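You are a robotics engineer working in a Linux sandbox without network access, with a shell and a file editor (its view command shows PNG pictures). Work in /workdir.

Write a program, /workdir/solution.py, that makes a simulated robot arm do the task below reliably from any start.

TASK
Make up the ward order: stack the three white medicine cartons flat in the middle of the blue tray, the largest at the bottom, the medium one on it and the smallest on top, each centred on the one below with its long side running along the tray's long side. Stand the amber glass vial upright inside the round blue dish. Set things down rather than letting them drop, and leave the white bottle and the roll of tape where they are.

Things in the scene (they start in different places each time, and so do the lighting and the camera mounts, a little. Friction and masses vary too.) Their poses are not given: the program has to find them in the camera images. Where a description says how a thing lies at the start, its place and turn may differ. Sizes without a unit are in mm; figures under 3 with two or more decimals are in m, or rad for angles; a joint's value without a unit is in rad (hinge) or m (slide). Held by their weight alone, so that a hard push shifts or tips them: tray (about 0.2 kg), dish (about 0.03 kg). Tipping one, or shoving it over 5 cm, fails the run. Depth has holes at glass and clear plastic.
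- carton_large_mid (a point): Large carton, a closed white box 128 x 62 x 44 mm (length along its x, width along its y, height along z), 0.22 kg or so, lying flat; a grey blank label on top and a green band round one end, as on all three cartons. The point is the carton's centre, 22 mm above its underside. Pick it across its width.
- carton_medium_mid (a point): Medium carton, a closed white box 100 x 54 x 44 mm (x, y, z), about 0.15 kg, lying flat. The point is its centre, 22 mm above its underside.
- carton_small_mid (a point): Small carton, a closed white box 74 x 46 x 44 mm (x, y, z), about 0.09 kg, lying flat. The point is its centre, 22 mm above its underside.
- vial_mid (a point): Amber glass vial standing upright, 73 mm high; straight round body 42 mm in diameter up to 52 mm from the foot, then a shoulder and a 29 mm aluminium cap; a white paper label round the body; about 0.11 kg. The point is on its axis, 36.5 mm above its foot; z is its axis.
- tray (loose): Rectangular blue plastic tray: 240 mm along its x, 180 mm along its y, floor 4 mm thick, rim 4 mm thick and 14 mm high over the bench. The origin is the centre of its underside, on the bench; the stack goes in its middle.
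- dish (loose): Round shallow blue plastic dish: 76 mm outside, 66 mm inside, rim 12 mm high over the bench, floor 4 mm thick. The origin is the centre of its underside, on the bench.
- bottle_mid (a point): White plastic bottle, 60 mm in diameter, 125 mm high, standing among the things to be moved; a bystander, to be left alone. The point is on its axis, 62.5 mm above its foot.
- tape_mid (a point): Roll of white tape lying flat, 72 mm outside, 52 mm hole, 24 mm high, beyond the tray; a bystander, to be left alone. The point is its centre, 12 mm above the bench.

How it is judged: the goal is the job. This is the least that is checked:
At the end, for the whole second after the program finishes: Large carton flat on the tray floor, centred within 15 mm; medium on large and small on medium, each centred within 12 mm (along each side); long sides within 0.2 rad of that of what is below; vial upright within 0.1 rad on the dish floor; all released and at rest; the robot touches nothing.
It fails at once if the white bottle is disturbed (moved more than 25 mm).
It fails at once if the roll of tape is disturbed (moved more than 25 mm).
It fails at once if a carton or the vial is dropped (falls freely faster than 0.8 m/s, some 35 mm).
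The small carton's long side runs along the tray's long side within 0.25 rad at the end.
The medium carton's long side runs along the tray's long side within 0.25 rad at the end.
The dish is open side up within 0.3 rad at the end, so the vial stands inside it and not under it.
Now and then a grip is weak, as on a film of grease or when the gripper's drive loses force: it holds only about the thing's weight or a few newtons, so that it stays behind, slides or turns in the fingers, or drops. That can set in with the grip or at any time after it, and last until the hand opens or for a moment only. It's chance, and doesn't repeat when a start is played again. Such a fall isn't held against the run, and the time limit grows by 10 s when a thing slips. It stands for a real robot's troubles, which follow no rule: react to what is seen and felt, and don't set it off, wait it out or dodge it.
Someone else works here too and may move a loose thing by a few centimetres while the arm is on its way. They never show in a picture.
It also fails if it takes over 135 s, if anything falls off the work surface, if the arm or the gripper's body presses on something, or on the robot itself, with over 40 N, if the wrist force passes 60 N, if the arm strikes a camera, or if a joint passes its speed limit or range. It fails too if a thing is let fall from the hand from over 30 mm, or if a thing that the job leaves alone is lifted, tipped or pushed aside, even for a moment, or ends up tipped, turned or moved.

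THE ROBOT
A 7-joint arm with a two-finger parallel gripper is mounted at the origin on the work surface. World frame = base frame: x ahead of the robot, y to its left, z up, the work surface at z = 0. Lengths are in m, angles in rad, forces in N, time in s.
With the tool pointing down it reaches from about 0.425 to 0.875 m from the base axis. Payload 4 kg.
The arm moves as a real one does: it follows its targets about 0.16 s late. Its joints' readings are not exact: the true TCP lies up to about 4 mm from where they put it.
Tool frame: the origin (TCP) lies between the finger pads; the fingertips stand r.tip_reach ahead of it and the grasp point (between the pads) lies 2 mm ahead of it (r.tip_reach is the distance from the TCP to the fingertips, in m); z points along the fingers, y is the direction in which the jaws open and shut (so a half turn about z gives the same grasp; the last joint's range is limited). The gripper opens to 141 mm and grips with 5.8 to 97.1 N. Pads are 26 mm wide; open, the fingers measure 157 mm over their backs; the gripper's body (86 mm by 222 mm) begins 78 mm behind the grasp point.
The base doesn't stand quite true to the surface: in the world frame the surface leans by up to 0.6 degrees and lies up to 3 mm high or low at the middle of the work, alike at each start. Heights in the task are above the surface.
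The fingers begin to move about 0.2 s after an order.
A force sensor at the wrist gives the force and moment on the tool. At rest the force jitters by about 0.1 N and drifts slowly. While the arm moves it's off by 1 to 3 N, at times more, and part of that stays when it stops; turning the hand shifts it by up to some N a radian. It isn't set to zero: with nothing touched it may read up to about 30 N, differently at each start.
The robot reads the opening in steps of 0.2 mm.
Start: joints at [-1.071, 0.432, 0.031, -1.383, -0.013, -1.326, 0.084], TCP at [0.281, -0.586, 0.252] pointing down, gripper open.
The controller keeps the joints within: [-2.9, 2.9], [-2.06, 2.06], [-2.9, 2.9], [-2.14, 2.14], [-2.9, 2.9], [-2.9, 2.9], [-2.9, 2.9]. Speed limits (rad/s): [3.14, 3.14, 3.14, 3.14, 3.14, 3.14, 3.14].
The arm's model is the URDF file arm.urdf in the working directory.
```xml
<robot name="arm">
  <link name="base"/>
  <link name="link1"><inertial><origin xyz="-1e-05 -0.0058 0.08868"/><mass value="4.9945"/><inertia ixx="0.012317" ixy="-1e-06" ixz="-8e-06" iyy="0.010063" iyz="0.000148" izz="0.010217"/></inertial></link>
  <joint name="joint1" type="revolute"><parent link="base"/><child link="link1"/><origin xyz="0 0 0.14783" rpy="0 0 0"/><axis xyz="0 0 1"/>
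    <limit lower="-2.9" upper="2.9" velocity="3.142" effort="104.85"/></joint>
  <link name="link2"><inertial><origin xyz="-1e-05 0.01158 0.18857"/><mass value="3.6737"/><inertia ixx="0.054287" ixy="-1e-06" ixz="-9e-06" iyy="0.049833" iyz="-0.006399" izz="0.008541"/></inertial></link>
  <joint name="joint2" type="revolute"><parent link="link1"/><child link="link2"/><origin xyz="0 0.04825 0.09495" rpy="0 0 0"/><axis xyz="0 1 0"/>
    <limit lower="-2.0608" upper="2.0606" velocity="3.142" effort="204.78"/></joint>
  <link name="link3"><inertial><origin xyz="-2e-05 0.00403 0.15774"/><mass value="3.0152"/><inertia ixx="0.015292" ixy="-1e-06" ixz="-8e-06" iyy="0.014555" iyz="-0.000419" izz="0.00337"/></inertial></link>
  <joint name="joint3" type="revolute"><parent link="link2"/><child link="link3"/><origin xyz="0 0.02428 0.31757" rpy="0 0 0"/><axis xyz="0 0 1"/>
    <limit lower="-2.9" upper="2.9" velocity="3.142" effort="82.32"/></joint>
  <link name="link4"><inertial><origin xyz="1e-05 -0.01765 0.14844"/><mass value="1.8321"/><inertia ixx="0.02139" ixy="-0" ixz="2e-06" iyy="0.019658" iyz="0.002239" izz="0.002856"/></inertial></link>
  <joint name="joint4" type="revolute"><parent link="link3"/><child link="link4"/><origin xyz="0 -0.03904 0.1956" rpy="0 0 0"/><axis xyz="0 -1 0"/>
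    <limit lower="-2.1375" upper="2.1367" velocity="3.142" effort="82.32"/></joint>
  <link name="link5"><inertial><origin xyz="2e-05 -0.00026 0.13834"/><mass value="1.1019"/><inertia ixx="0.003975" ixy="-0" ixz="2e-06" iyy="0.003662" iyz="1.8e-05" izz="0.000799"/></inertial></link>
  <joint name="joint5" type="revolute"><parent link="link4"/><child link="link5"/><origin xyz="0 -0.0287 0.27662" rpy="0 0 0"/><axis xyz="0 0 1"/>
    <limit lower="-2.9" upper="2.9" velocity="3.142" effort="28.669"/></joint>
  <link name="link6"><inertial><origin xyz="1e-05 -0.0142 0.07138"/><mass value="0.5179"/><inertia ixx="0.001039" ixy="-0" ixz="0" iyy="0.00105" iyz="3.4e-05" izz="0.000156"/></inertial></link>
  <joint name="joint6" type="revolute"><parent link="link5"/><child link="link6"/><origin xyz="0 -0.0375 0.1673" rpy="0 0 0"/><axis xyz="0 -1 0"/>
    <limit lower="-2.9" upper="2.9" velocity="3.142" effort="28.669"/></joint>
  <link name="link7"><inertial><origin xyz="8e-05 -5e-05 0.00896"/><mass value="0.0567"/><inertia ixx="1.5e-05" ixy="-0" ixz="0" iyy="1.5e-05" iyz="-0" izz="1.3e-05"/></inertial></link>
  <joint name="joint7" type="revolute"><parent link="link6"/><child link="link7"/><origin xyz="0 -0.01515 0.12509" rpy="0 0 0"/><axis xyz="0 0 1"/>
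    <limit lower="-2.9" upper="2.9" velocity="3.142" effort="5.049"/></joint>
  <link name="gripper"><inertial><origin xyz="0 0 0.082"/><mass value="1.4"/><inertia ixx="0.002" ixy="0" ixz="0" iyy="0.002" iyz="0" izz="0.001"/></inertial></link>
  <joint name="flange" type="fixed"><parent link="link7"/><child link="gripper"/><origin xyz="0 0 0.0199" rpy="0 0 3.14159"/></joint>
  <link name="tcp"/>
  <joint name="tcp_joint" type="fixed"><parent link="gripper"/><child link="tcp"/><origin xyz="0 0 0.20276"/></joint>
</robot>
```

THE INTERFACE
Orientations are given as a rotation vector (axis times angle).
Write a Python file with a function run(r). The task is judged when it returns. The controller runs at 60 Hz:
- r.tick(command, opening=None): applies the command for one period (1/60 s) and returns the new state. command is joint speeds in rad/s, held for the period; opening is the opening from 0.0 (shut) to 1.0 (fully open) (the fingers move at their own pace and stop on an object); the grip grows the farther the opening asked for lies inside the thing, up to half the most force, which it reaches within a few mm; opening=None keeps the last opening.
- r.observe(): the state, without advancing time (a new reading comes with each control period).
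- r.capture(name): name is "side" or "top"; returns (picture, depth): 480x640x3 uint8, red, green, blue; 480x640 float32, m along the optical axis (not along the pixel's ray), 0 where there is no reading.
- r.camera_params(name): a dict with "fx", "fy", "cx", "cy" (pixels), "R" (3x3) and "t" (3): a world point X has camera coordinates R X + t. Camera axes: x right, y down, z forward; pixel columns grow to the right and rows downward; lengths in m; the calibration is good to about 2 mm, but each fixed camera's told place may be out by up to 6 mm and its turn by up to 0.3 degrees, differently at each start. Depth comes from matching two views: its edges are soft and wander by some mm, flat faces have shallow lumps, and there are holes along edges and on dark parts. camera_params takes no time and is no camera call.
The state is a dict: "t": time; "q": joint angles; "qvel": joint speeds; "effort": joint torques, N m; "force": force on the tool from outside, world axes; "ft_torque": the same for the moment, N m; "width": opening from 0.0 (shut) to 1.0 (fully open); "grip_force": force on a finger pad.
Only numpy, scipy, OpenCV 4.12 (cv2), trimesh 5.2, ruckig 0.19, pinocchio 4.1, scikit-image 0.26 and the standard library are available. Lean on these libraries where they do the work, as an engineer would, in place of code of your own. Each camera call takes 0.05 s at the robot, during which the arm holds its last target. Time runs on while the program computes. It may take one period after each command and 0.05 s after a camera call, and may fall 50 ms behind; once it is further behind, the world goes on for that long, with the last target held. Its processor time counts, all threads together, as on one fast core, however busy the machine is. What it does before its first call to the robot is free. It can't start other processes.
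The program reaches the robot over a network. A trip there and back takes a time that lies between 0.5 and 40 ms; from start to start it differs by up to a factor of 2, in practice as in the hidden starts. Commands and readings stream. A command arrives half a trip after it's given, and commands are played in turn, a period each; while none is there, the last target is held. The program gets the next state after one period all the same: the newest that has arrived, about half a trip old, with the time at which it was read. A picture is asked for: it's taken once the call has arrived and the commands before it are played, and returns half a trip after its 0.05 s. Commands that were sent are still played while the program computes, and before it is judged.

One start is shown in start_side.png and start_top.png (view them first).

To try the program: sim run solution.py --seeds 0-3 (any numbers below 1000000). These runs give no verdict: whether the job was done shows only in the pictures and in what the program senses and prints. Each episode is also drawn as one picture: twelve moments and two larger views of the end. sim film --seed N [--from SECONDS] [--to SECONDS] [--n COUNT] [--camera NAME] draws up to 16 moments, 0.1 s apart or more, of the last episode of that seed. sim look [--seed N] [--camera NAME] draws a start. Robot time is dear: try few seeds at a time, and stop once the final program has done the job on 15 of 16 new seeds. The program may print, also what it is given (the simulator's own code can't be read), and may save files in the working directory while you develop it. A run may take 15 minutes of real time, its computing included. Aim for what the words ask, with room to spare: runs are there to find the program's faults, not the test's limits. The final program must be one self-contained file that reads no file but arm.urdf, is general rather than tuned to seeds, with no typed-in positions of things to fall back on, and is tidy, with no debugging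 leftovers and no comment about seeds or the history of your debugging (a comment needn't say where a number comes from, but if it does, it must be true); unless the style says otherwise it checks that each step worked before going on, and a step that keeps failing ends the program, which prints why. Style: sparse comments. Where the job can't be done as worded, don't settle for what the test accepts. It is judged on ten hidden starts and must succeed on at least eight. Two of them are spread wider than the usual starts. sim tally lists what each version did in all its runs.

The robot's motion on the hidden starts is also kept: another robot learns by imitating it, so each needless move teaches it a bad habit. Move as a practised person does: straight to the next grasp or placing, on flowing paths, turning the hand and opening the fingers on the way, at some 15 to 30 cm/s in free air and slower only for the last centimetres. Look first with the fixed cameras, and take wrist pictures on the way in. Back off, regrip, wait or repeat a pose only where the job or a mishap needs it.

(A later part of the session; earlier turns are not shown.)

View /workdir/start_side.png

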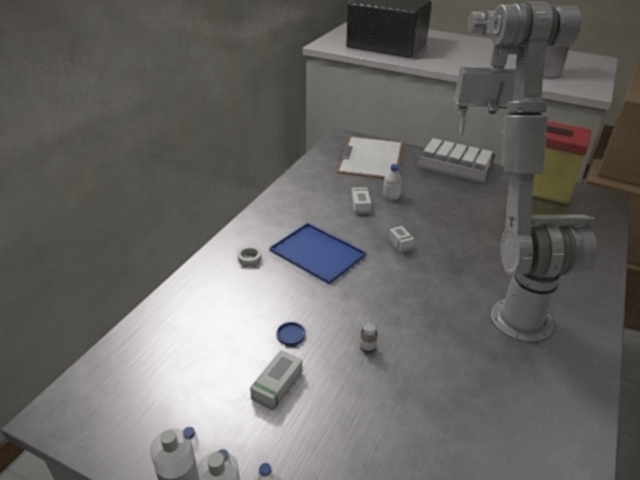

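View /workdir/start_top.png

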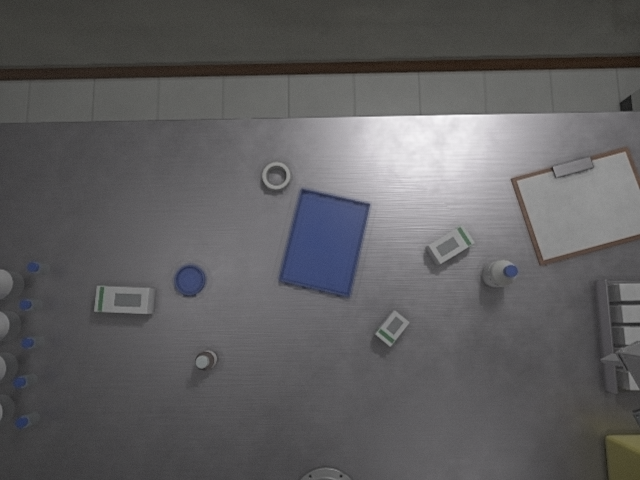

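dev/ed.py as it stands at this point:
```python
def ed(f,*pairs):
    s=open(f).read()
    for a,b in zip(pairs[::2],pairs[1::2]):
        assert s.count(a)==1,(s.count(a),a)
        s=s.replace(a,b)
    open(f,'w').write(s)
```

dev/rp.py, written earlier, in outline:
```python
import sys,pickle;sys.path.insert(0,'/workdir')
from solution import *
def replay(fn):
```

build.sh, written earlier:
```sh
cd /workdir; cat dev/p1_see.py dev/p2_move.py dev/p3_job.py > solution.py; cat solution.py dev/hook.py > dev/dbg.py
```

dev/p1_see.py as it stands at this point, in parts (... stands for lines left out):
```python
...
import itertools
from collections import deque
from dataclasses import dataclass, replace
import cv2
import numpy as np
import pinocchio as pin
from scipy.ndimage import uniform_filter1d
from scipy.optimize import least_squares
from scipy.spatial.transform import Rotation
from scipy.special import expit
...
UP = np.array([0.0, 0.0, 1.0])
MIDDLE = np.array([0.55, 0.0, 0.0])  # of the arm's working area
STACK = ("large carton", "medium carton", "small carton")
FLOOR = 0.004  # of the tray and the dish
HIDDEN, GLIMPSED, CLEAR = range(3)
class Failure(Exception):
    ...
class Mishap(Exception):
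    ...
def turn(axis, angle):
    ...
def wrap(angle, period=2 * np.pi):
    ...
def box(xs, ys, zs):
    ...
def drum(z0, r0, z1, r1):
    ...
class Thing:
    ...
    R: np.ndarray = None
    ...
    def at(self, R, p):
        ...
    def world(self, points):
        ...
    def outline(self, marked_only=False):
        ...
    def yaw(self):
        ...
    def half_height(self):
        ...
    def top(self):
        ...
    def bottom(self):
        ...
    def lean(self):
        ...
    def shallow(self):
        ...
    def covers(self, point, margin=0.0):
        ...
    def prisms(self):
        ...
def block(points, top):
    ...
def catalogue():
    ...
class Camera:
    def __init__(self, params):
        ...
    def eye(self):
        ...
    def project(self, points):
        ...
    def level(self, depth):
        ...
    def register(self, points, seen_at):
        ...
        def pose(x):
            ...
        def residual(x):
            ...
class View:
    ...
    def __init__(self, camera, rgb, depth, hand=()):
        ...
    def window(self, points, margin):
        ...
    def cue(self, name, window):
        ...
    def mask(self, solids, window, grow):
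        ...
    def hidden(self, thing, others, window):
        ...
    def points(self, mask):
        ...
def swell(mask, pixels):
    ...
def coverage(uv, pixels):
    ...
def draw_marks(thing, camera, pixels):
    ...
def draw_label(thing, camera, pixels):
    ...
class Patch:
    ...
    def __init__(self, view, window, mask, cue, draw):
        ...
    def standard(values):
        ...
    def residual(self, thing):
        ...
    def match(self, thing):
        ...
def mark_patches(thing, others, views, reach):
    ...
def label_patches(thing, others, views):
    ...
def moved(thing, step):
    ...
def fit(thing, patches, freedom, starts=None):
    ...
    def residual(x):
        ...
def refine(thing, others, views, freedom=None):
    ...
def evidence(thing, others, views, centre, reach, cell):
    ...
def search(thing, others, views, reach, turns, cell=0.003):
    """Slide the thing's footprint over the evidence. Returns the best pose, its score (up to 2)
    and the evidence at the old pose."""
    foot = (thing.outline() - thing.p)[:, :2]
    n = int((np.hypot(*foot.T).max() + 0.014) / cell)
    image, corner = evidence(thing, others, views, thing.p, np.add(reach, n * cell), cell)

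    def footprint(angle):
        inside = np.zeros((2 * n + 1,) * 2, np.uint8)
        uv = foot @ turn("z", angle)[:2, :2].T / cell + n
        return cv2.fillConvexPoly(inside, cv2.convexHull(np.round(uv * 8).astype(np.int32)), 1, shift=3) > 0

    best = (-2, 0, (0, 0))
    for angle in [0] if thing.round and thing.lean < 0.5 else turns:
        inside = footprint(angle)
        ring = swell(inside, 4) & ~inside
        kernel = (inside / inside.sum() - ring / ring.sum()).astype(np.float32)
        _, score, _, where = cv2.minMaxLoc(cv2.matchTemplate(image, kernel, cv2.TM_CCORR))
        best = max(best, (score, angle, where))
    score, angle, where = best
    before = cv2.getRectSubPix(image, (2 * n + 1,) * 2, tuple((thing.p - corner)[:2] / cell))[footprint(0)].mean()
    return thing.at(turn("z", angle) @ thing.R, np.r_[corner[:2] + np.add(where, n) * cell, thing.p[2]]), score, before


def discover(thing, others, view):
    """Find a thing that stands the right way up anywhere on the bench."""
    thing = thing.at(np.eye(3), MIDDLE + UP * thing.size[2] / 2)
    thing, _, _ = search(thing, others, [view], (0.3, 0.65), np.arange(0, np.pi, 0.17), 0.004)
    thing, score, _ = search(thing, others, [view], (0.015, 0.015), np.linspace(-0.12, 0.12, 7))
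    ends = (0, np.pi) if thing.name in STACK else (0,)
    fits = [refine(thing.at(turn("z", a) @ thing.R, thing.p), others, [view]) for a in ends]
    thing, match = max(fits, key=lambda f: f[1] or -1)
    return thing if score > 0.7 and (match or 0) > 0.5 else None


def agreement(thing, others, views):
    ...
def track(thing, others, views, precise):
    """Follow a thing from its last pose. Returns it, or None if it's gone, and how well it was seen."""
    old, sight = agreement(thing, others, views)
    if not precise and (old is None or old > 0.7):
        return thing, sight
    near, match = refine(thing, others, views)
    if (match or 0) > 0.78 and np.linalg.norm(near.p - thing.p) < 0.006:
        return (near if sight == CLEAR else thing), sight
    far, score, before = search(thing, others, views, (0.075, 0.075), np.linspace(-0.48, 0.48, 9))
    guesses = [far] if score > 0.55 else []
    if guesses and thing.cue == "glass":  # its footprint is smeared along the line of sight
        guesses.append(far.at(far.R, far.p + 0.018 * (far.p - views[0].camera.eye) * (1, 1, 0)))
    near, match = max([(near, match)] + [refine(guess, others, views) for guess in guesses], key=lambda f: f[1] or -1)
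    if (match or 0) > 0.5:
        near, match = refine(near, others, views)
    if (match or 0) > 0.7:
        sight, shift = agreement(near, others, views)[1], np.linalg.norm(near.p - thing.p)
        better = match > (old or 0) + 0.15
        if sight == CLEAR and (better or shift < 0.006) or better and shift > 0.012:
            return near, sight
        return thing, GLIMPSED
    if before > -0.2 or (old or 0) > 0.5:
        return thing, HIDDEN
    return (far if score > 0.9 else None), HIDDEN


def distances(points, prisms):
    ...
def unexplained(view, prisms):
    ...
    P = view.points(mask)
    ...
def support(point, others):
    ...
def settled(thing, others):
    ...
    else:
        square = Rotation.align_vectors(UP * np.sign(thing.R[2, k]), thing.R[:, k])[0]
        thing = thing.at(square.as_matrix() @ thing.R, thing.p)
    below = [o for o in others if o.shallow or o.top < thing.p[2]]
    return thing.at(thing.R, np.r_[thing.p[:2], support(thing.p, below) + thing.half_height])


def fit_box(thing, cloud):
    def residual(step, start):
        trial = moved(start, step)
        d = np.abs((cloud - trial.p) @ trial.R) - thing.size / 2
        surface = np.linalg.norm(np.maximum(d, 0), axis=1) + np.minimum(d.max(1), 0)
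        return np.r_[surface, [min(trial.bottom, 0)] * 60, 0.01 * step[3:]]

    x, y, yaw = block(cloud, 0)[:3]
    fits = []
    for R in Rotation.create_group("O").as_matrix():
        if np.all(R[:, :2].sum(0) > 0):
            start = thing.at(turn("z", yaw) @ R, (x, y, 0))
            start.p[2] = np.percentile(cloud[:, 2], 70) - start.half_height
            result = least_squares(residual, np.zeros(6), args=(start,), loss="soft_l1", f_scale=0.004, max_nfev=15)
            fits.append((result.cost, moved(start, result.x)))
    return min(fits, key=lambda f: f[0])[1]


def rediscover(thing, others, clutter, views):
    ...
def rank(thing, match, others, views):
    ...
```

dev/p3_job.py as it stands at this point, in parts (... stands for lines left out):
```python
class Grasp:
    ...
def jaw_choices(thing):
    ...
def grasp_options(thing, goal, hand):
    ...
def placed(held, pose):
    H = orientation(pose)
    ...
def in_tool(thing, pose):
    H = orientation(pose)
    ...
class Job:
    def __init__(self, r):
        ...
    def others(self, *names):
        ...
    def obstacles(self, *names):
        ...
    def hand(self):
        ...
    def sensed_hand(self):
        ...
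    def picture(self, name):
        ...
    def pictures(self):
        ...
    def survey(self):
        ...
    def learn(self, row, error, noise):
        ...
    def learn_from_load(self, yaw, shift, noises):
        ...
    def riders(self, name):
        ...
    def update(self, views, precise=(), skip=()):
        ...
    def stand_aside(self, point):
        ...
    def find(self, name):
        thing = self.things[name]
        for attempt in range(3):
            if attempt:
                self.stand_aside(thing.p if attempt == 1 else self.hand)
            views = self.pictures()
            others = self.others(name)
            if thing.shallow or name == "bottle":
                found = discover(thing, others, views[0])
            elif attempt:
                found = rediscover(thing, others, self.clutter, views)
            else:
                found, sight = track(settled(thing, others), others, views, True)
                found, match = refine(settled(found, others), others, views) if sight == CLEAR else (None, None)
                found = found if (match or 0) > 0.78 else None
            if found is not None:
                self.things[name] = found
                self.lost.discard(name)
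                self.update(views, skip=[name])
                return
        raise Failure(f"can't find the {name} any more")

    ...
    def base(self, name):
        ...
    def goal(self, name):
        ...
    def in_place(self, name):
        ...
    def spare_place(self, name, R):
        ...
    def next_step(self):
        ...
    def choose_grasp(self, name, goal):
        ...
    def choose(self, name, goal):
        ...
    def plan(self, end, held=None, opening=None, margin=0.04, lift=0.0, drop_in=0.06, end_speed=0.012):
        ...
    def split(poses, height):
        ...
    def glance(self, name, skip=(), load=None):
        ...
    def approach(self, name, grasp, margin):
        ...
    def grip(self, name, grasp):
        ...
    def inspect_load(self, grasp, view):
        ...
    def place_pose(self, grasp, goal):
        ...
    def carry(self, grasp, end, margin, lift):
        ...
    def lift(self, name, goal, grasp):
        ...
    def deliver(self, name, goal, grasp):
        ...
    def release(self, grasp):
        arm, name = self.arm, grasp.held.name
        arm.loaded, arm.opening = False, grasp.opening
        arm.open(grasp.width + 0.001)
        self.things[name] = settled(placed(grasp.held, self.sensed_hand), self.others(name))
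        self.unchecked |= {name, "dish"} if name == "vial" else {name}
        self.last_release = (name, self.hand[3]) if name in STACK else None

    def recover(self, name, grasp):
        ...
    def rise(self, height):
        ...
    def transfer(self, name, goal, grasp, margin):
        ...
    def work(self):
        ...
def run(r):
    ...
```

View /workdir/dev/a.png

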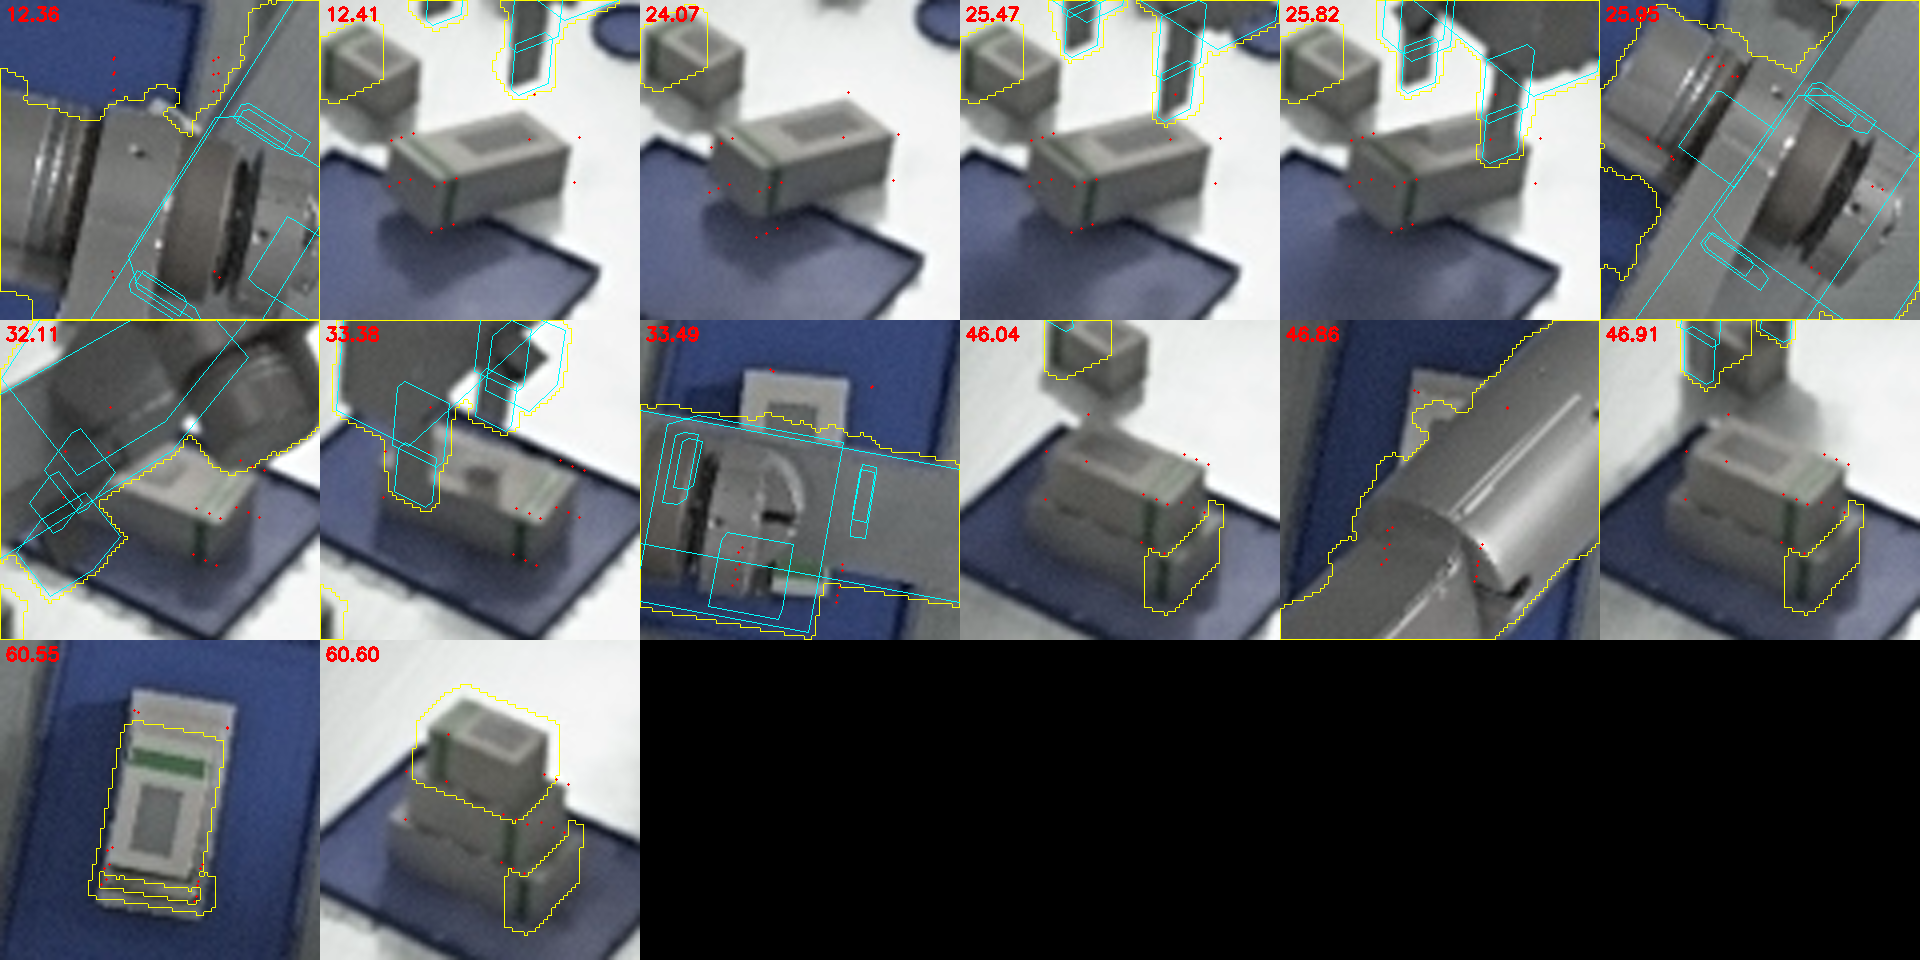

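```bash
cd /workdir/dev; python3 - <<'E'
from ed import ed
ed('p1_see.py',
'''its score (up to 2)
    and the evidence at the old pose."""''','''its score (up to 2),
    and at the old pose the score and the evidence within the footprint."""''',
'''        return cv2.fillConvexPoly(inside, cv2.convexHull(np.round(uv * 8).astype(np.int32)), 1, shift=3) > 0
''','''        inside = cv2.fillConvexPoly(inside, cv2.convexHull(np.round(uv * 8).astype(np.int32)), 1, shift=3) > 0
        ring = swell(inside, 4) & ~inside
        return (inside / inside.sum() - ring / ring.sum()).astype(np.float32)
''',
'''        inside = footprint(angle)
        ring = swell(inside, 4) & ~inside
        kernel = (inside / inside.sum() - ring / ring.sum()).astype(np.float32)
        _, score, _, where = cv2.minMaxLoc(cv2.matchTemplate(image, kernel, cv2.TM_CCORR))
''','''        _, score, _, where = cv2.minMaxLoc(cv2.matchTemplate(image, footprint(angle), cv2.TM_CCORR))
''',
'''    before = cv2.getRectSubPix(image, (2 * n + 1,) * 2, tuple((thing.p - corner)[:2] / cell))[footprint(0)].mean()
    return thing.at(turn("z", angle) @ thing.R, np.r_[corner[:2] + np.add(where, n) * cell, thing.p[2]]), score, before
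''','''    found = thing.at(turn("z", angle) @ thing.R, np.r_[corner[:2] + np.add(where, n) * cell, thing.p[2]])
    before, kernel = cv2.getRectSubPix(image, (2 * n + 1,) * 2, tuple((thing.p - corner)[:2] / cell)), footprint(0)
    return found, score, np.sum(before * kernel), before[kernel > 0].mean()
''',
'    thing, _, _ = search(thing, others, [view], (0.3, 0.65), np.arange(0, np.pi, 0.17), 0.004)\n    thing, score, _ =','    thing = search(thing, others, [view], (0.3, 0.65), np.arange(0, np.pi, 0.17), 0.004)[0]\n    thing, score, *_ =',
'    far, score, before = search','    far, score, old_score, still_there = search',
'''    if before > -0.2 or (old or 0) > 0.5:
        return thing, HIDDEN
    return (far if score > 0.9 else None), HIDDEN
''','''    if score > max(0.9, old_score + 0.45) and np.linalg.norm(far.p - thing.p) > (0.03 if thing.round else 0.013):
        return far, HIDDEN
    return (thing if still_there > -0.2 or (old or 0) > 0.5 else None), HIDDEN
''')
ed('p3_job.py',
'''                found = found if (match or 0) > 0.78 else None
''','''                if (match or 0) < 0.78 or not lies_free(found, others):
                    found = None
''',
'''        self.unchecked |= {name, "dish"} if name == "vial" else {name}
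''','''        self.unchecked = {n for n in self.unchecked | {name} if not self.riders(n)} | self.unchecked & {"dish"}
        if name == "vial":
            self.unchecked.add("dish")
''')
ed('p3_job.py','''{n for n in self.unchecked | {name} if not self.riders(n)} | self.unchecked & {"dish"}''','''{n for n in self.unchecked | {name} if n not in STACK or not self.riders(n)}''')
ed('p1_see.py','''def fit_box(''','''def lies_free(thing, others):
    """Is it clear of every rim and side that it could be leaning on?"""
    prisms = [prism for other in others for prism in other.prisms() if prism[6] > thing.bottom + 0.005]
    points = thing.outline() if thing.round else thing.world(skin(np.outer(thing.size, (-0.5, 0.5)), 0.004))
    return distances(points, prisms)[0].min() > 0.002


def fit_box(''')
E
sh build.sh; cd ..; mkdir -p old; mv data/run* old/; sim run dev/dbg.py --seeds 30-41 > dev/out.txt; grep -v -e '\] e \[' -e felt -e side-top -e printed -e drawn -e 'release.*dz -\?[01]\.' dev/out.txt | cut -c1-200
```

```text
seed 30: ran (31.63 s, 2.28 s of it while the program computed)
  peaks (forces smoothed over 0.04 s; joint_speed as a share of its limit): {'wrist_N': 7.67, 'joint_speed': 0.53}
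    [8.61] inhand [ 3.9 -0.   0. ] rot 0.0 e [-4.1 -1.7] [-1.  -1.3] 0.016
    [11.13] upd 1 unseen ['lar']   {} 0.171
    [12.28] upd 2 unseen []   {'lar': [-5.7, -0.2]} 0.077
    [13.60] inhand [ 0.3  0.  -0. ] rot 0.0 e [-2.1 -1.6] [-2.1 -1.6] 0.028
    small carton: the grip is weak, setting it back
    [20.60] inhand [-3.1 -0.  -0. ] rot 0.0 e [-2.1 -1.4] [-2.1 -1.5] 0.022
    [23.23] upd 1 unseen ['sma']   {} 0.030
    DONE
    data/run219391352.pkl
seed 31: ran (31.76 s, 2.71 s of it while the program computed)
  peaks (forces smoothed over 0.04 s; joint_speed as a share of its limit): {'wrist_N': 8.57, 'joint_speed': 0.47}; upsets: ['carton_large was moved 18 mm at 5.1 s']
    [5.90] upd 1 unseen [] MOVED {'large carton'} {'lar': [0.3, 18.3]} 0.122
    [9.46] inhand [-9.9  0.  -0.1] rot 0.0 e [7.7 4.3] [12.3 -4.5] 0.020
    [12.45] upd 1 unseen []   {'lar': [4.0, 5.9]} 0.157
    [19.05] upd 1 unseen ['med']   {} 0.035
    [22.41] upd 1 unseen [] MOVED {'medium carton'} {'med': [-0.8, -2.9]} 0.066
    [22.41] inhand [1.4 0.  0. ] rot 0.0 e [9.7 1.2] [10.   1.3] 0.038
    [30.17] upd 2 unseen []   {'dis': [-2.8, 3.5]} 0.172
    DONE
    data/run219337486.pkl
seed 32: ran (30.55 s, 1.69 s of it while the program computed)
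  peaks (forces smoothed over 0.04 s; joint_speed as a share of its limit): {'wrist_N': 10.89, 'joint_speed': 0.55}
    [9.08] inhand [0.6 0.  0. ] rot 0.0 e [2.1 9.4] [2.3 8.9] 0.016
    [14.70] inhand [ 1.7 -0.   0. ] rot 0.0 e [0.6 9. ] [1.7 9.1] 0.020
    [20.09] inhand [ 0.5 -0.  -0. ] rot 0.0 e [1.8 8.7] [1.9 8.6] 0.019
    [22.74] upd 1 unseen ['sma']   {} 0.034
    [27.91] release vial dz 2.5 grip 21 peak 8.3
    [29.18] upd 2 unseen []   {'dis': [-2.8, 4.7]} 0.224
    DONE
    data/run219359162.pkl
seed 33: ran (33.14 s, 2.12 s of it while the program computed)
  peaks (forces smoothed over 0.04 s; joint_speed as a share of its limit): {'wrist_N': 13.6, 'joint_speed': 0.42}; upsets: ['carton_large was moved 18 mm at 3.5 s']
    [4.08] upd 1 unseen [] MOVED {'large carton'} {'lar': [20.0, 2.5]} 0.139
    [7.20] inhand [ 7.  0. -0.] rot 0.0 e [ 3.1 -1.2] [-0.5 -5.7] 0.014
    [10.70] upd 1 unseen [] MOVED {'large carton'} {'lar': [-5.2, 8.1]} 0.202
    [18.10] upd 1 unseen []   {'med': [-1.6, 0.8]} 0.056
    [21.72] inhand [0.3 0.  0. ] rot 0.0 e [3.  0.9] [2.9 0.9] 0.012
    [24.97] upd 1 unseen ['via']   {} 0.095
    DONE
    data/run219357233.pkl
seed 34: ran (30.28 s, 1.95 s of it while the program computed)
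  peaks (forces smoothed over 0.04 s; joint_speed as a share of its limit): {'wrist_N': 13.08, 'joint_speed': 0.35}
    [6.24] inhand [0.9 0.  0. ] rot 0.0 e [2.1 0.5] [2.4 1.3] 0.024
    [9.50] upd 1 unseen []   {'lar': [-7.0, -3.7]} 0.169
    [21.96] upd 1 unseen []   {'sma': [2.7, 1.6]} 0.075
    [28.66] upd 2 unseen []   {'sma': [-0.4, -3.0]} 0.112
    DONE
    data/run219498879.pkl
seed 35: ran (33.55 s, 2.11 s of it while the program computed)
  peaks (forces smoothed over 0.04 s; joint_speed as a share of its limit): {'wrist_N': 6.31, 'joint_speed': 0.53}; upsets: ['carton_large was moved 22 mm at 4.5 s']
    [5.50] upd 1 unseen [] MOVED {'large carton'} {'lar': [3.4, -21.7]} 0.132
    large carton: the grip is weak, setting it back
    [11.35] choose medium carton [ 0.552  -0.2058  0.028  -1.3749  0.    ] [ 0.5981 -0.0048  0.076   0.2711  0.    ] room 14.3 held [0. 0. 6.] 0.011
    [13.22] upd 1 unseen [] MOVED {'medium carton'} {} 0.112
    [16.95] upd 2 unseen [] MOVED {'large carton'} {'lar': [1.3, -4.6]} 0.165
    [16.95] inhand [-1.7  0.  -0. ] rot 0.0 e [2.8 0.8] [1.6 0.2] 0.011
    [17.92] release medium carton dz 4.3 grip 33 peak 8.1
    [19.28] upd 1 unseen ['med']   {} 0.063
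    [21.82] inhand [ 0.6  0.  -0. ] rot 0.0 e [2.3 0.7] [2.3 0.8] 0.016
    [25.17] upd 1 unseen ['sma']   {} 0.093
    [32.01] upd 2 unseen []   {'dis': [-4.2, 4.2], 'via': [1.6, -1.7]} 0.111
    DONE
    data/run219541810.pkl
seed 36: ran (42.29 s, 3.57 s of it while the program computed)
  peaks (forces smoothed over 0.04 s; joint_speed as a share of its limit): {'wrist_N': 9.11, 'joint_speed': 0.53}
    [7.32] inhand [-1.8 -0.  -1.2] rot 0.59 e [-2.8 -3.6] [-2.8 -3.6] 0.082
    [9.51] release large carton dz 28.1 grip 24 peak 0.7
    [11.62] upd 1 unseen [] MOVED {'large carton'} {'lar': [-11.1, 3.4]} 0.252
    [13.52] upd 1 unseen ['lar']   {} 0.213
    [13.57] upd 2 unseen ['lar']   {} 0.087
    [14.73] upd 2 unseen []   {'tra': [2.8, 1.2]} 0.038
    [15.56] inhand [-1.2  0.   1.4] rot 0.63 e [-5.5 -0.9] [-5.5 -0.9] 0.143
    [17.79] release large carton dz 28.1 grip 24 peak 1.5
    [19.81] upd 1 unseen []   {'lar': [-5.3, -0.4]} 0.158
    [20.96] upd 2 unseen []   {'lar': [1.6, -0.2]} 0.071
    [28.31] inhand [ 0.5  0.  -0. ] rot 0.0 e [ 0.4 -2.1] [ 0.4 -2.2] 0.016
    [38.17] upd 2 unseen ['dis']   {'bot': [3.6, -0.4], 'via': [-3.0, -0.6]} 0.146
    [40.67] ASIDE
    [40.83] upd 2 unseen []   {'bot': [-2.0, 0.7], 'via': [2.2, 1.0]} 0.113
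    DONE
    data/run219568885.pkl
seed 37: ran (28.98 s, 2.16 s of it while the program computed)
  peaks (forces smoothed over 0.04 s; joint_speed as a share of its limit): {'wrist_N': 8.68, 'joint_speed': 0.54}
    [6.92] inhand [-4.9 -0.  -0. ] rot 0.0 e [3.4 2.1] [ 5.8 -2.5] 0.038
    [13.15] inhand [-0.3 -0.  -0. ] rot 0.0 e [ 5.1 -1.7] [ 5.1 -1.7] 0.012
    [19.98] inhand [-0.2 -0.  -0. ] rot 0.0 e [ 5.5 -1.8] [ 5.5 -1.9] 0.015
    [22.86] upd 1 unseen ['sma']   {} 0.031
    DONE
    data/run219554045.pkl
seed 38: ran (32.59 s, 2.39 s of it while the program computed)
  peaks (forces smoothed over 0.04 s; joint_speed as a share of its limit): {'wrist_N': 9.0, 'joint_speed': 0.61}; upsets: ['carton_large was moved 34 mm at 2.4 s']
    [3.47] upd 1 unseen [] MOVED {'large carton'} {'lar': [4.9, -33.2]} 0.125
    [7.44] inhand [1. 0. 0.] rot 0.0 e [1.8 1. ] [1.6 0.6] 0.016
    [11.71] upd 2 unseen []   {'lar': [-1.0, 2.5]} 0.076
    [13.51] inhand [ 0.1 -0.   0. ] rot 0.0 e [3.1 2.7] [3.1 2.7] 0.016
    [19.19] inhand [ 0.7  0.  -0. ] rot 0.0 e [3.6 2.9] [3.8 2.9] 0.018
    [28.07] upd 2 unseen ['via']   {} 0.206
    [30.77] ASIDE
    DONE
    data/run219674451.pkl
seed 39: ran (39.48 s, 1.73 s of it while the program computed)
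  peaks (forces smoothed over 0.04 s; joint_speed as a share of its limit): {'wrist_N': 13.75, 'joint_speed': 0.29}
    [8.38] upd 1 unseen []   {'lar': [-0.0, 2.0]} 0.338
    [15.07] upd 1 unseen ['med']   {} 0.297
    [18.74] upd 1 unseen [] MOVED {'medium carton'} {'med': [-2.0, -3.2]} 0.039
    [20.11] release small carton dz -2.4 grip 26 peak 7.4
    [20.93] upd 1 unseen ['sma']   {} 0.101
    [21.03] upd 2 unseen ['sma']   {} 0.108
    [23.66] upd 1 unseen [] MOVED {'medium carton'} {'med': [0.6, 2.0]} 0.075
    [25.61] upd 1 unseen [] MOVED {'small carton'} {} 0.073
    [29.48] release small carton dz 9.6 grip 21 peak 15.5
    [36.86] release vial dz 3.4 grip 26 peak 8.5
    [38.02] upd 2 unseen []   {'via': [-1.4, 1.0]} 0.133
    DONE
    data/run219777164.pkl
seed 40: ran (29.47 s, 1.32 s of it while the program computed)
  peaks (forces smoothed over 0.04 s; joint_speed as a share of its limit): {'wrist_N': 11.84, 'joint_speed': 0.27}
    [1.28] choose large carton [ 0.5999 -0.3216  0.033  -0.0147  0.2618] [ 0.4895 -0.0916  0.037  -0.2635  0.2618] room 14.9 held [-26.1   0.   18.4] 0.093
    [6.03] inhand [ 2.3  0.  -0.6] rot 0.0 e [-2.7 -1.2] [-3.7 -2. ] 0.019
    [8.72] upd 1 unseen []   {'lar': [0.4, -1.8]} 0.054
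    medium carton: the grip is weak, setting it back
    [23.02] upd 1 unseen []   {'sma': [1.9, 0.3]} 0.063
    [28.05] upd 2 unseen []   {'via': [0.7, -1.4]} 0.154
    DONE
    data/run219777642.pkl
seed 41: ran (30.04 s, 2.16 s of it while the program computed)
  peaks (forces smoothed over 0.04 s; joint_speed as a share of its limit): {'wrist_N': 5.96, 'joint_speed': 0.21}; upsets: ['carton_large was moved 15 mm at 2.7 s']
    [3.74] upd 1 unseen [] MOVED {'large carton'} {'lar': [1.3, -13.8]} 0.205
    [7.08] inhand [-0.5  0.  -0. ] rot 0.0 e [0.  4.7] [0.8 4.1] 0.031
    [10.24] upd 1 unseen ['med']   {} 0.242
    [10.34] upd 2 unseen []   {'lar': [-0.5, 2.8]} 0.150
    [13.74] inhand [0.2 0.  0. ] rot 0.0 e [-3.5  5.6] [-3.4  5.6] 0.012
    [20.62] inhand [ 1. -0.  0.] rot 0.0 e [-3.4  5.4] [-3.4  5.4] 0.016
    [27.35] release vial dz 2.2 grip 21 peak 3.5
    [28.61] upd 2 unseen []   {'bot': [0.4, -1.7]} 0.245
    DONE
    data/run219761837.pkl
12 run
```

```bash
cd /workdir/dev; grep -e final -e '^seed.*ran' out.txt | cut -c1-170;  python3 -c "
from rp import *
ims=[]
for f,ts in(('219568885',(7.3,15.5)),('219357233',(7.2,)),('219337486',(9.46,)),('219391352',(8.6,)),('219498879',(6.24,)),('219554045',(6.92,)),('219777164',(18.7,23.6,25.6)),('219541810',(13.2,16.9))):
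  V,_=replay(f'../data/run{f}.pkl')
  for t in ts:
    v=min((v for v in V if v.name=='side'),key=lambda v:abs(v.t-t));v.hand=[]
    ims.append(crop(v,v.hand_pose[:3]-[0,0,.02],None,s=36,Z=6))
cv2.imwrite('a.png',np.vstack([np.hstack(ims[k:k+4]) for k in(0,4,8)]))"; cd ..;sim film --seed 36 --from 6.5 --to 10.3 --n 12
```

View /workdir/dev/a.png

```text
seed 30: ran (31.63 s, 2.28 s of it while the program computed)
    final [('lar', [-5.7, -0.2], 0.01), ('med', [-1.0, -1.5], -0.01), ('sma', [1.4, 1.3], 0.01), ('via', [-0.9, 2.2], 0)] e [-2.1 -1.4]
seed 31: ran (31.76 s, 2.71 s of it while the program computed)
    final [('lar', [4.5, 5.9], 0.0), ('med', [-0.1, -2.3], -0.11), ('sma', [0.5, 0.1], 0.07), ('via', [4.1, -4.0], 0)] e [10.   1.3]
seed 32: ran (30.55 s, 1.69 s of it while the program computed)
    final [('lar', [0.6, 0.2], 0.01), ('med', [0.6, 1.1], 0.04), ('sma', [-0.0, 1.5], -0.03), ('via', [3.2, -6.5], 0)] e [1.9 8.6]
seed 33: ran (33.14 s, 2.12 s of it while the program computed)
    final [('lar', [5.7, -6.0], -0.0), ('med', [-1.0, -0.4], 0.01), ('sma', [-0.4, -1.1], -0.01), ('via', [1.8, -2.0], 0)] e [2.8 0.8]
seed 34: ran (30.28 s, 1.95 s of it while the program computed)
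    final [('lar', [-8.1, -5.1], -0.01), ('med', [-1.7, -2.6], -0.0), ('sma', [2.1, -1.9], 0.01), ('via', [-1.5, -0.2], 0)] e [ 1.4 -1.8]
seed 35: ran (33.55 s, 2.11 s of it while the program computed)
    final [('lar', [0.3, -5.7], -0.11), ('med', [0.8, 0.1], 0.05), ('sma', [0.9, -0.5], 0.04), ('via', [5.5, -6.4], 0)] e [2.2 0.9]
seed 36: ran (42.29 s, 3.57 s of it while the program computed)
    final [('lar', [3.1, -0.4], -0.01), ('med', [0.8, -1.2], 0.0), ('sma', [0.2, -1.8], 0.0), ('via', [-1.4, -1.5], 0)] e [ 0.2 -2.1]
seed 37: ran (28.98 s, 2.16 s of it while the program computed)
    final [('lar', [-0.1, 1.4], 0.01), ('med', [0.3, 1.0], 0.0), ('sma', [0.3, 0.8], -0.01), ('via', [1.5, -2.3], 0)] e [ 5.3 -1.6]
seed 38: ran (32.59 s, 2.39 s of it while the program computed)
    final [('lar', [-1.1, 1.6], -0.0), ('med', [0.3, -0.4], -0.0), ('sma', [0.5, -0.6], -0.0), ('via', [-1.6, 0.7], 0)] e [4.2 3.2]
seed 39: ran (39.48 s, 1.73 s of it while the program computed)
    final [('lar', [0.4, -0.3], 0.01), ('med', [0.6, 0.7], -0.01), ('sma', [1.9, 0.1], 0.0), ('via', [-1.1, -0.8], 0)] e [-0.4 -0.9]
seed 40: ran (29.47 s, 1.32 s of it while the program computed)
    final [('lar', [-1.0, 3.4], 0.01), ('med', [1.1, 1.9], -0.01), ('sma', [2.3, -0.3], 0.01), ('via', [2.6, -3.6], 0)] e [-4.5 -3.5]
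seed 41: ran (30.04 s, 2.16 s of it while the program computed)
    final [('lar', [-1.3, 3.1], -0.03), ('med', [0.3, 1.0], 0.03), ('sma', [0.2, 0.5], -0.0), ('via', [-2.7, -3.3], 0)] e [-3.4  5.6]
picture: /workdir/pics/part_1_36.png
```

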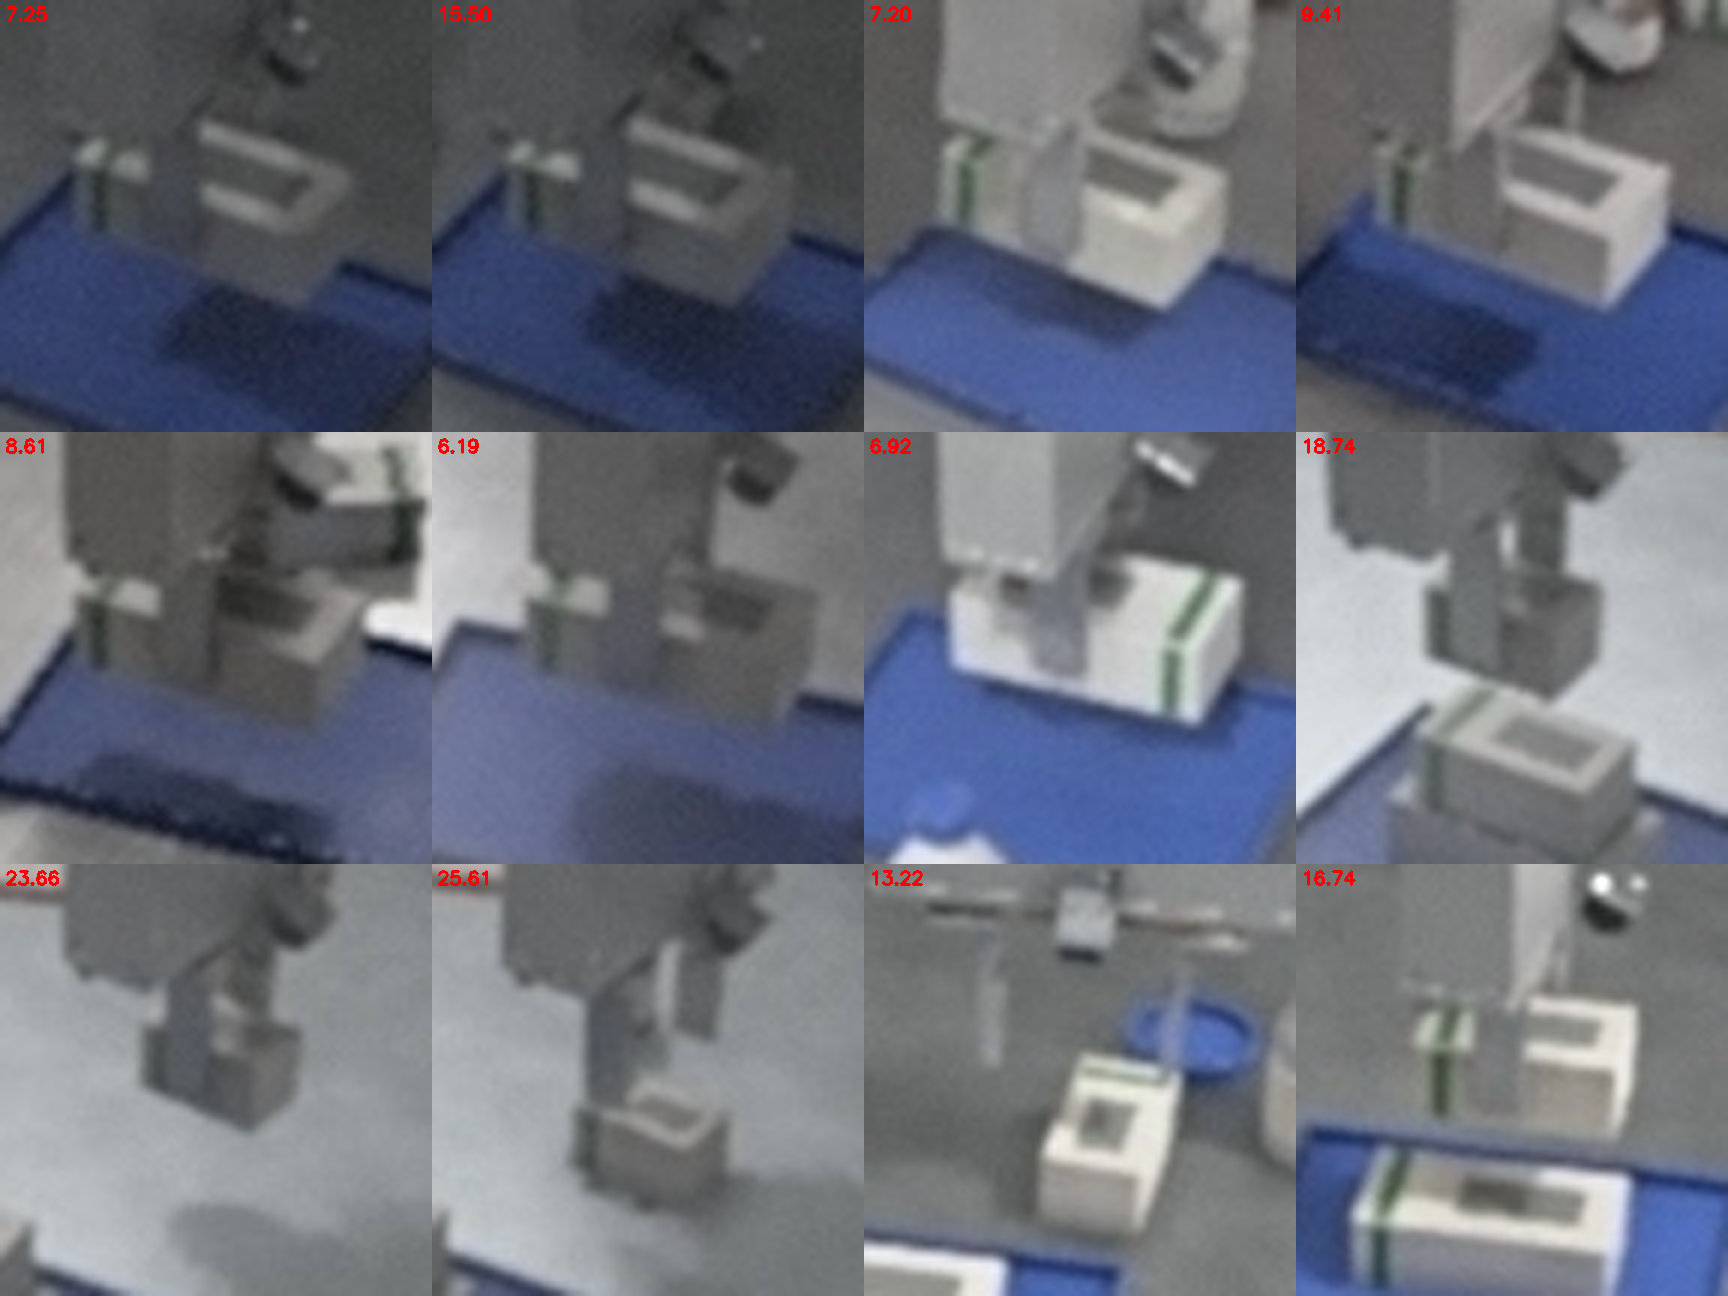

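```bash
cd /workdir/dev; cat > ih.py <<'E'
from rp import *
import glob,os
os.chdir('/workdir');arm=Arm(None);N=STACK[0]
def draw_gap(thing,camera,pixels): return 1-coverage(camera.project(thing.outline()),pixels)
res={}
for f in sorted(glob.glob('data/run*')):
    V,_=replay(f);L,P,EV,C,cl=pickle.load(open(f,'rb'))
    rel=[t for t,a in EV if a[0]=='release' and a[1]==N]
    if len(rel)!=1: continue
    s=min((l[0] for l in L),key=lambda s:abs(s['t']-rel[0]));hr=arm.pose_at(s['q'])
    g=[v for v in V if v.t<rel[0] and v.name=='side'][-1]
    nxt=[v for v in V if v.t>rel[0] and v.name=='top' and v.hand_pose[2]<.05][0]
    T=nxt.W[N];i=V.index(nxt);T=V[i+2].W[N]
    off=[a for t,a in EV if a[0]=='e'][0][2]/1e3
    hg=g.hand_pose.copy();hg[:2]-=off
    tr=placed(in_tool(T,hr),hg);o=[x for n,x in g.W.items() if n!=N];tray=g.W['tray']
    u,v,_=turn('z',hg[3]).T;line=f[-13:]
    for tag in('band','blue','blue+band','all'):
      E=[]
      for du,dv in((.005,.004),(-.005,.004),(0,-.005)):
        t=tr.at(tr.R,tr.p+du*u+dv*v);w=g.window(t.outline(),8)
        m=g.mask([t.outline()],w,6)&g.mask([tray.outline()],w,-3)&~g.hidden(t,o,w)
        ps=[Patch(g,w,m,'blue',draw_gap)] if tag!='band' else []
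        if tag!='blue': ps+=list(mark_patches(t,o,[g],6))
        if tag=='all': ps+=list(label_patches(t,o,[g]))
        if not ps: continue
        s_,mt=fit(t,ps,np.c_[[.006*u,.005*v],np.zeros((2,3))],box((-1,0,1),(-1,0,1),[0])[:,:2]);E.append([(s_.p-tr.p)@u*1e3,(s_.p-tr.p)@v*1e3,mt])
      if E: res.setdefault(tag,[]).extend(E);line+=f' {tag} {np.mean(E,0).round(1)}'
    print(line)
for k,E in res.items(): print(k,len(E),np.mean(E,0).round(2),np.std(E,0).round(2))
E
python3 ih.py
```

```text
219337486.pkl band [ 10.9 -21.    0.9] blue [ 0.4 -1.1  1. ] blue+band [ 2.9 -6.3  0.9] all [ 1.8 -3.9  0.9]
219357233.pkl band [  7.6 -14.6   0.9] blue [0.7 3.1 1. ] blue+band [ 0.7 -1.3  0.9] all [ 0.7 -1.3  0.9]
219359162.pkl band [ 1.8 -2.5  0.9] blue [0.2 2.5 1. ] blue+band [1.2 0.2 0.9] all [1.2 0.2 0.9]
219391352.pkl band [  8.6 -15.2   0.8] blue [ 3.3 -2.5  1. ] blue+band [ 5.6 -9.2  0.8] all [ 4.4 -5.5  0.8]
219498879.pkl band [  6.8 -23.1   0.7] blue [ 3.6 -2.1  0.9] blue+band [ 1.5 -6.6  0.7] all [ 0.1 -1.3  0.8]
219541810.pkl band [  2.3 -13.1   0.9] blue [0.1 0.  1. ] blue+band [ 0.7 -5.2  0.9] all [ 0.7 -4.   0.9]
219554045.pkl band [ 1.3 -7.3  0.9] blue [-0.4 -0.5  1. ] blue+band [ 0.6 -2.8  0.9] all [ 0.6 -2.8  0.9]
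219674451.pkl band [ 0.6 -4.6  0.8] blue [ 0.2 -1.2  1. ] blue+band [ 0.3 -2.   0.9] all [ 0.3 -2.   0.9]
219761837.pkl band [ 0.8 -2.7  0.8] blue [ 0.5 -1.9  1. ] blue+band [ 0.7 -2.2  0.9] all [ 0.7 -2.2  0.9]
219777164.pkl band [-0.1 -0.6  0.6] blue [ 2.2 -4.5  0.9] blue+band [ 0.3 -3.5  0.8] all [ 0.3 -3.5  0.8]
219777642.pkl band [ 1.3 -3.5  0.8] blue [-0.9  1.3  1. ] blue+band [ 0.4 -0.6  0.9] all [ 1.4 -1.9  0.9]
band 32 [ 3.6  -9.48  0.83] [3.54 7.44 0.09]
blue 33 [ 0.91 -0.62  0.97] [1.42 2.17 0.02]
blue+band 33 [ 1.34 -3.58  0.87] [1.61 2.99 0.06]
all 33 [ 1.09 -2.56  0.87] [1.37 2.56 0.06]
```

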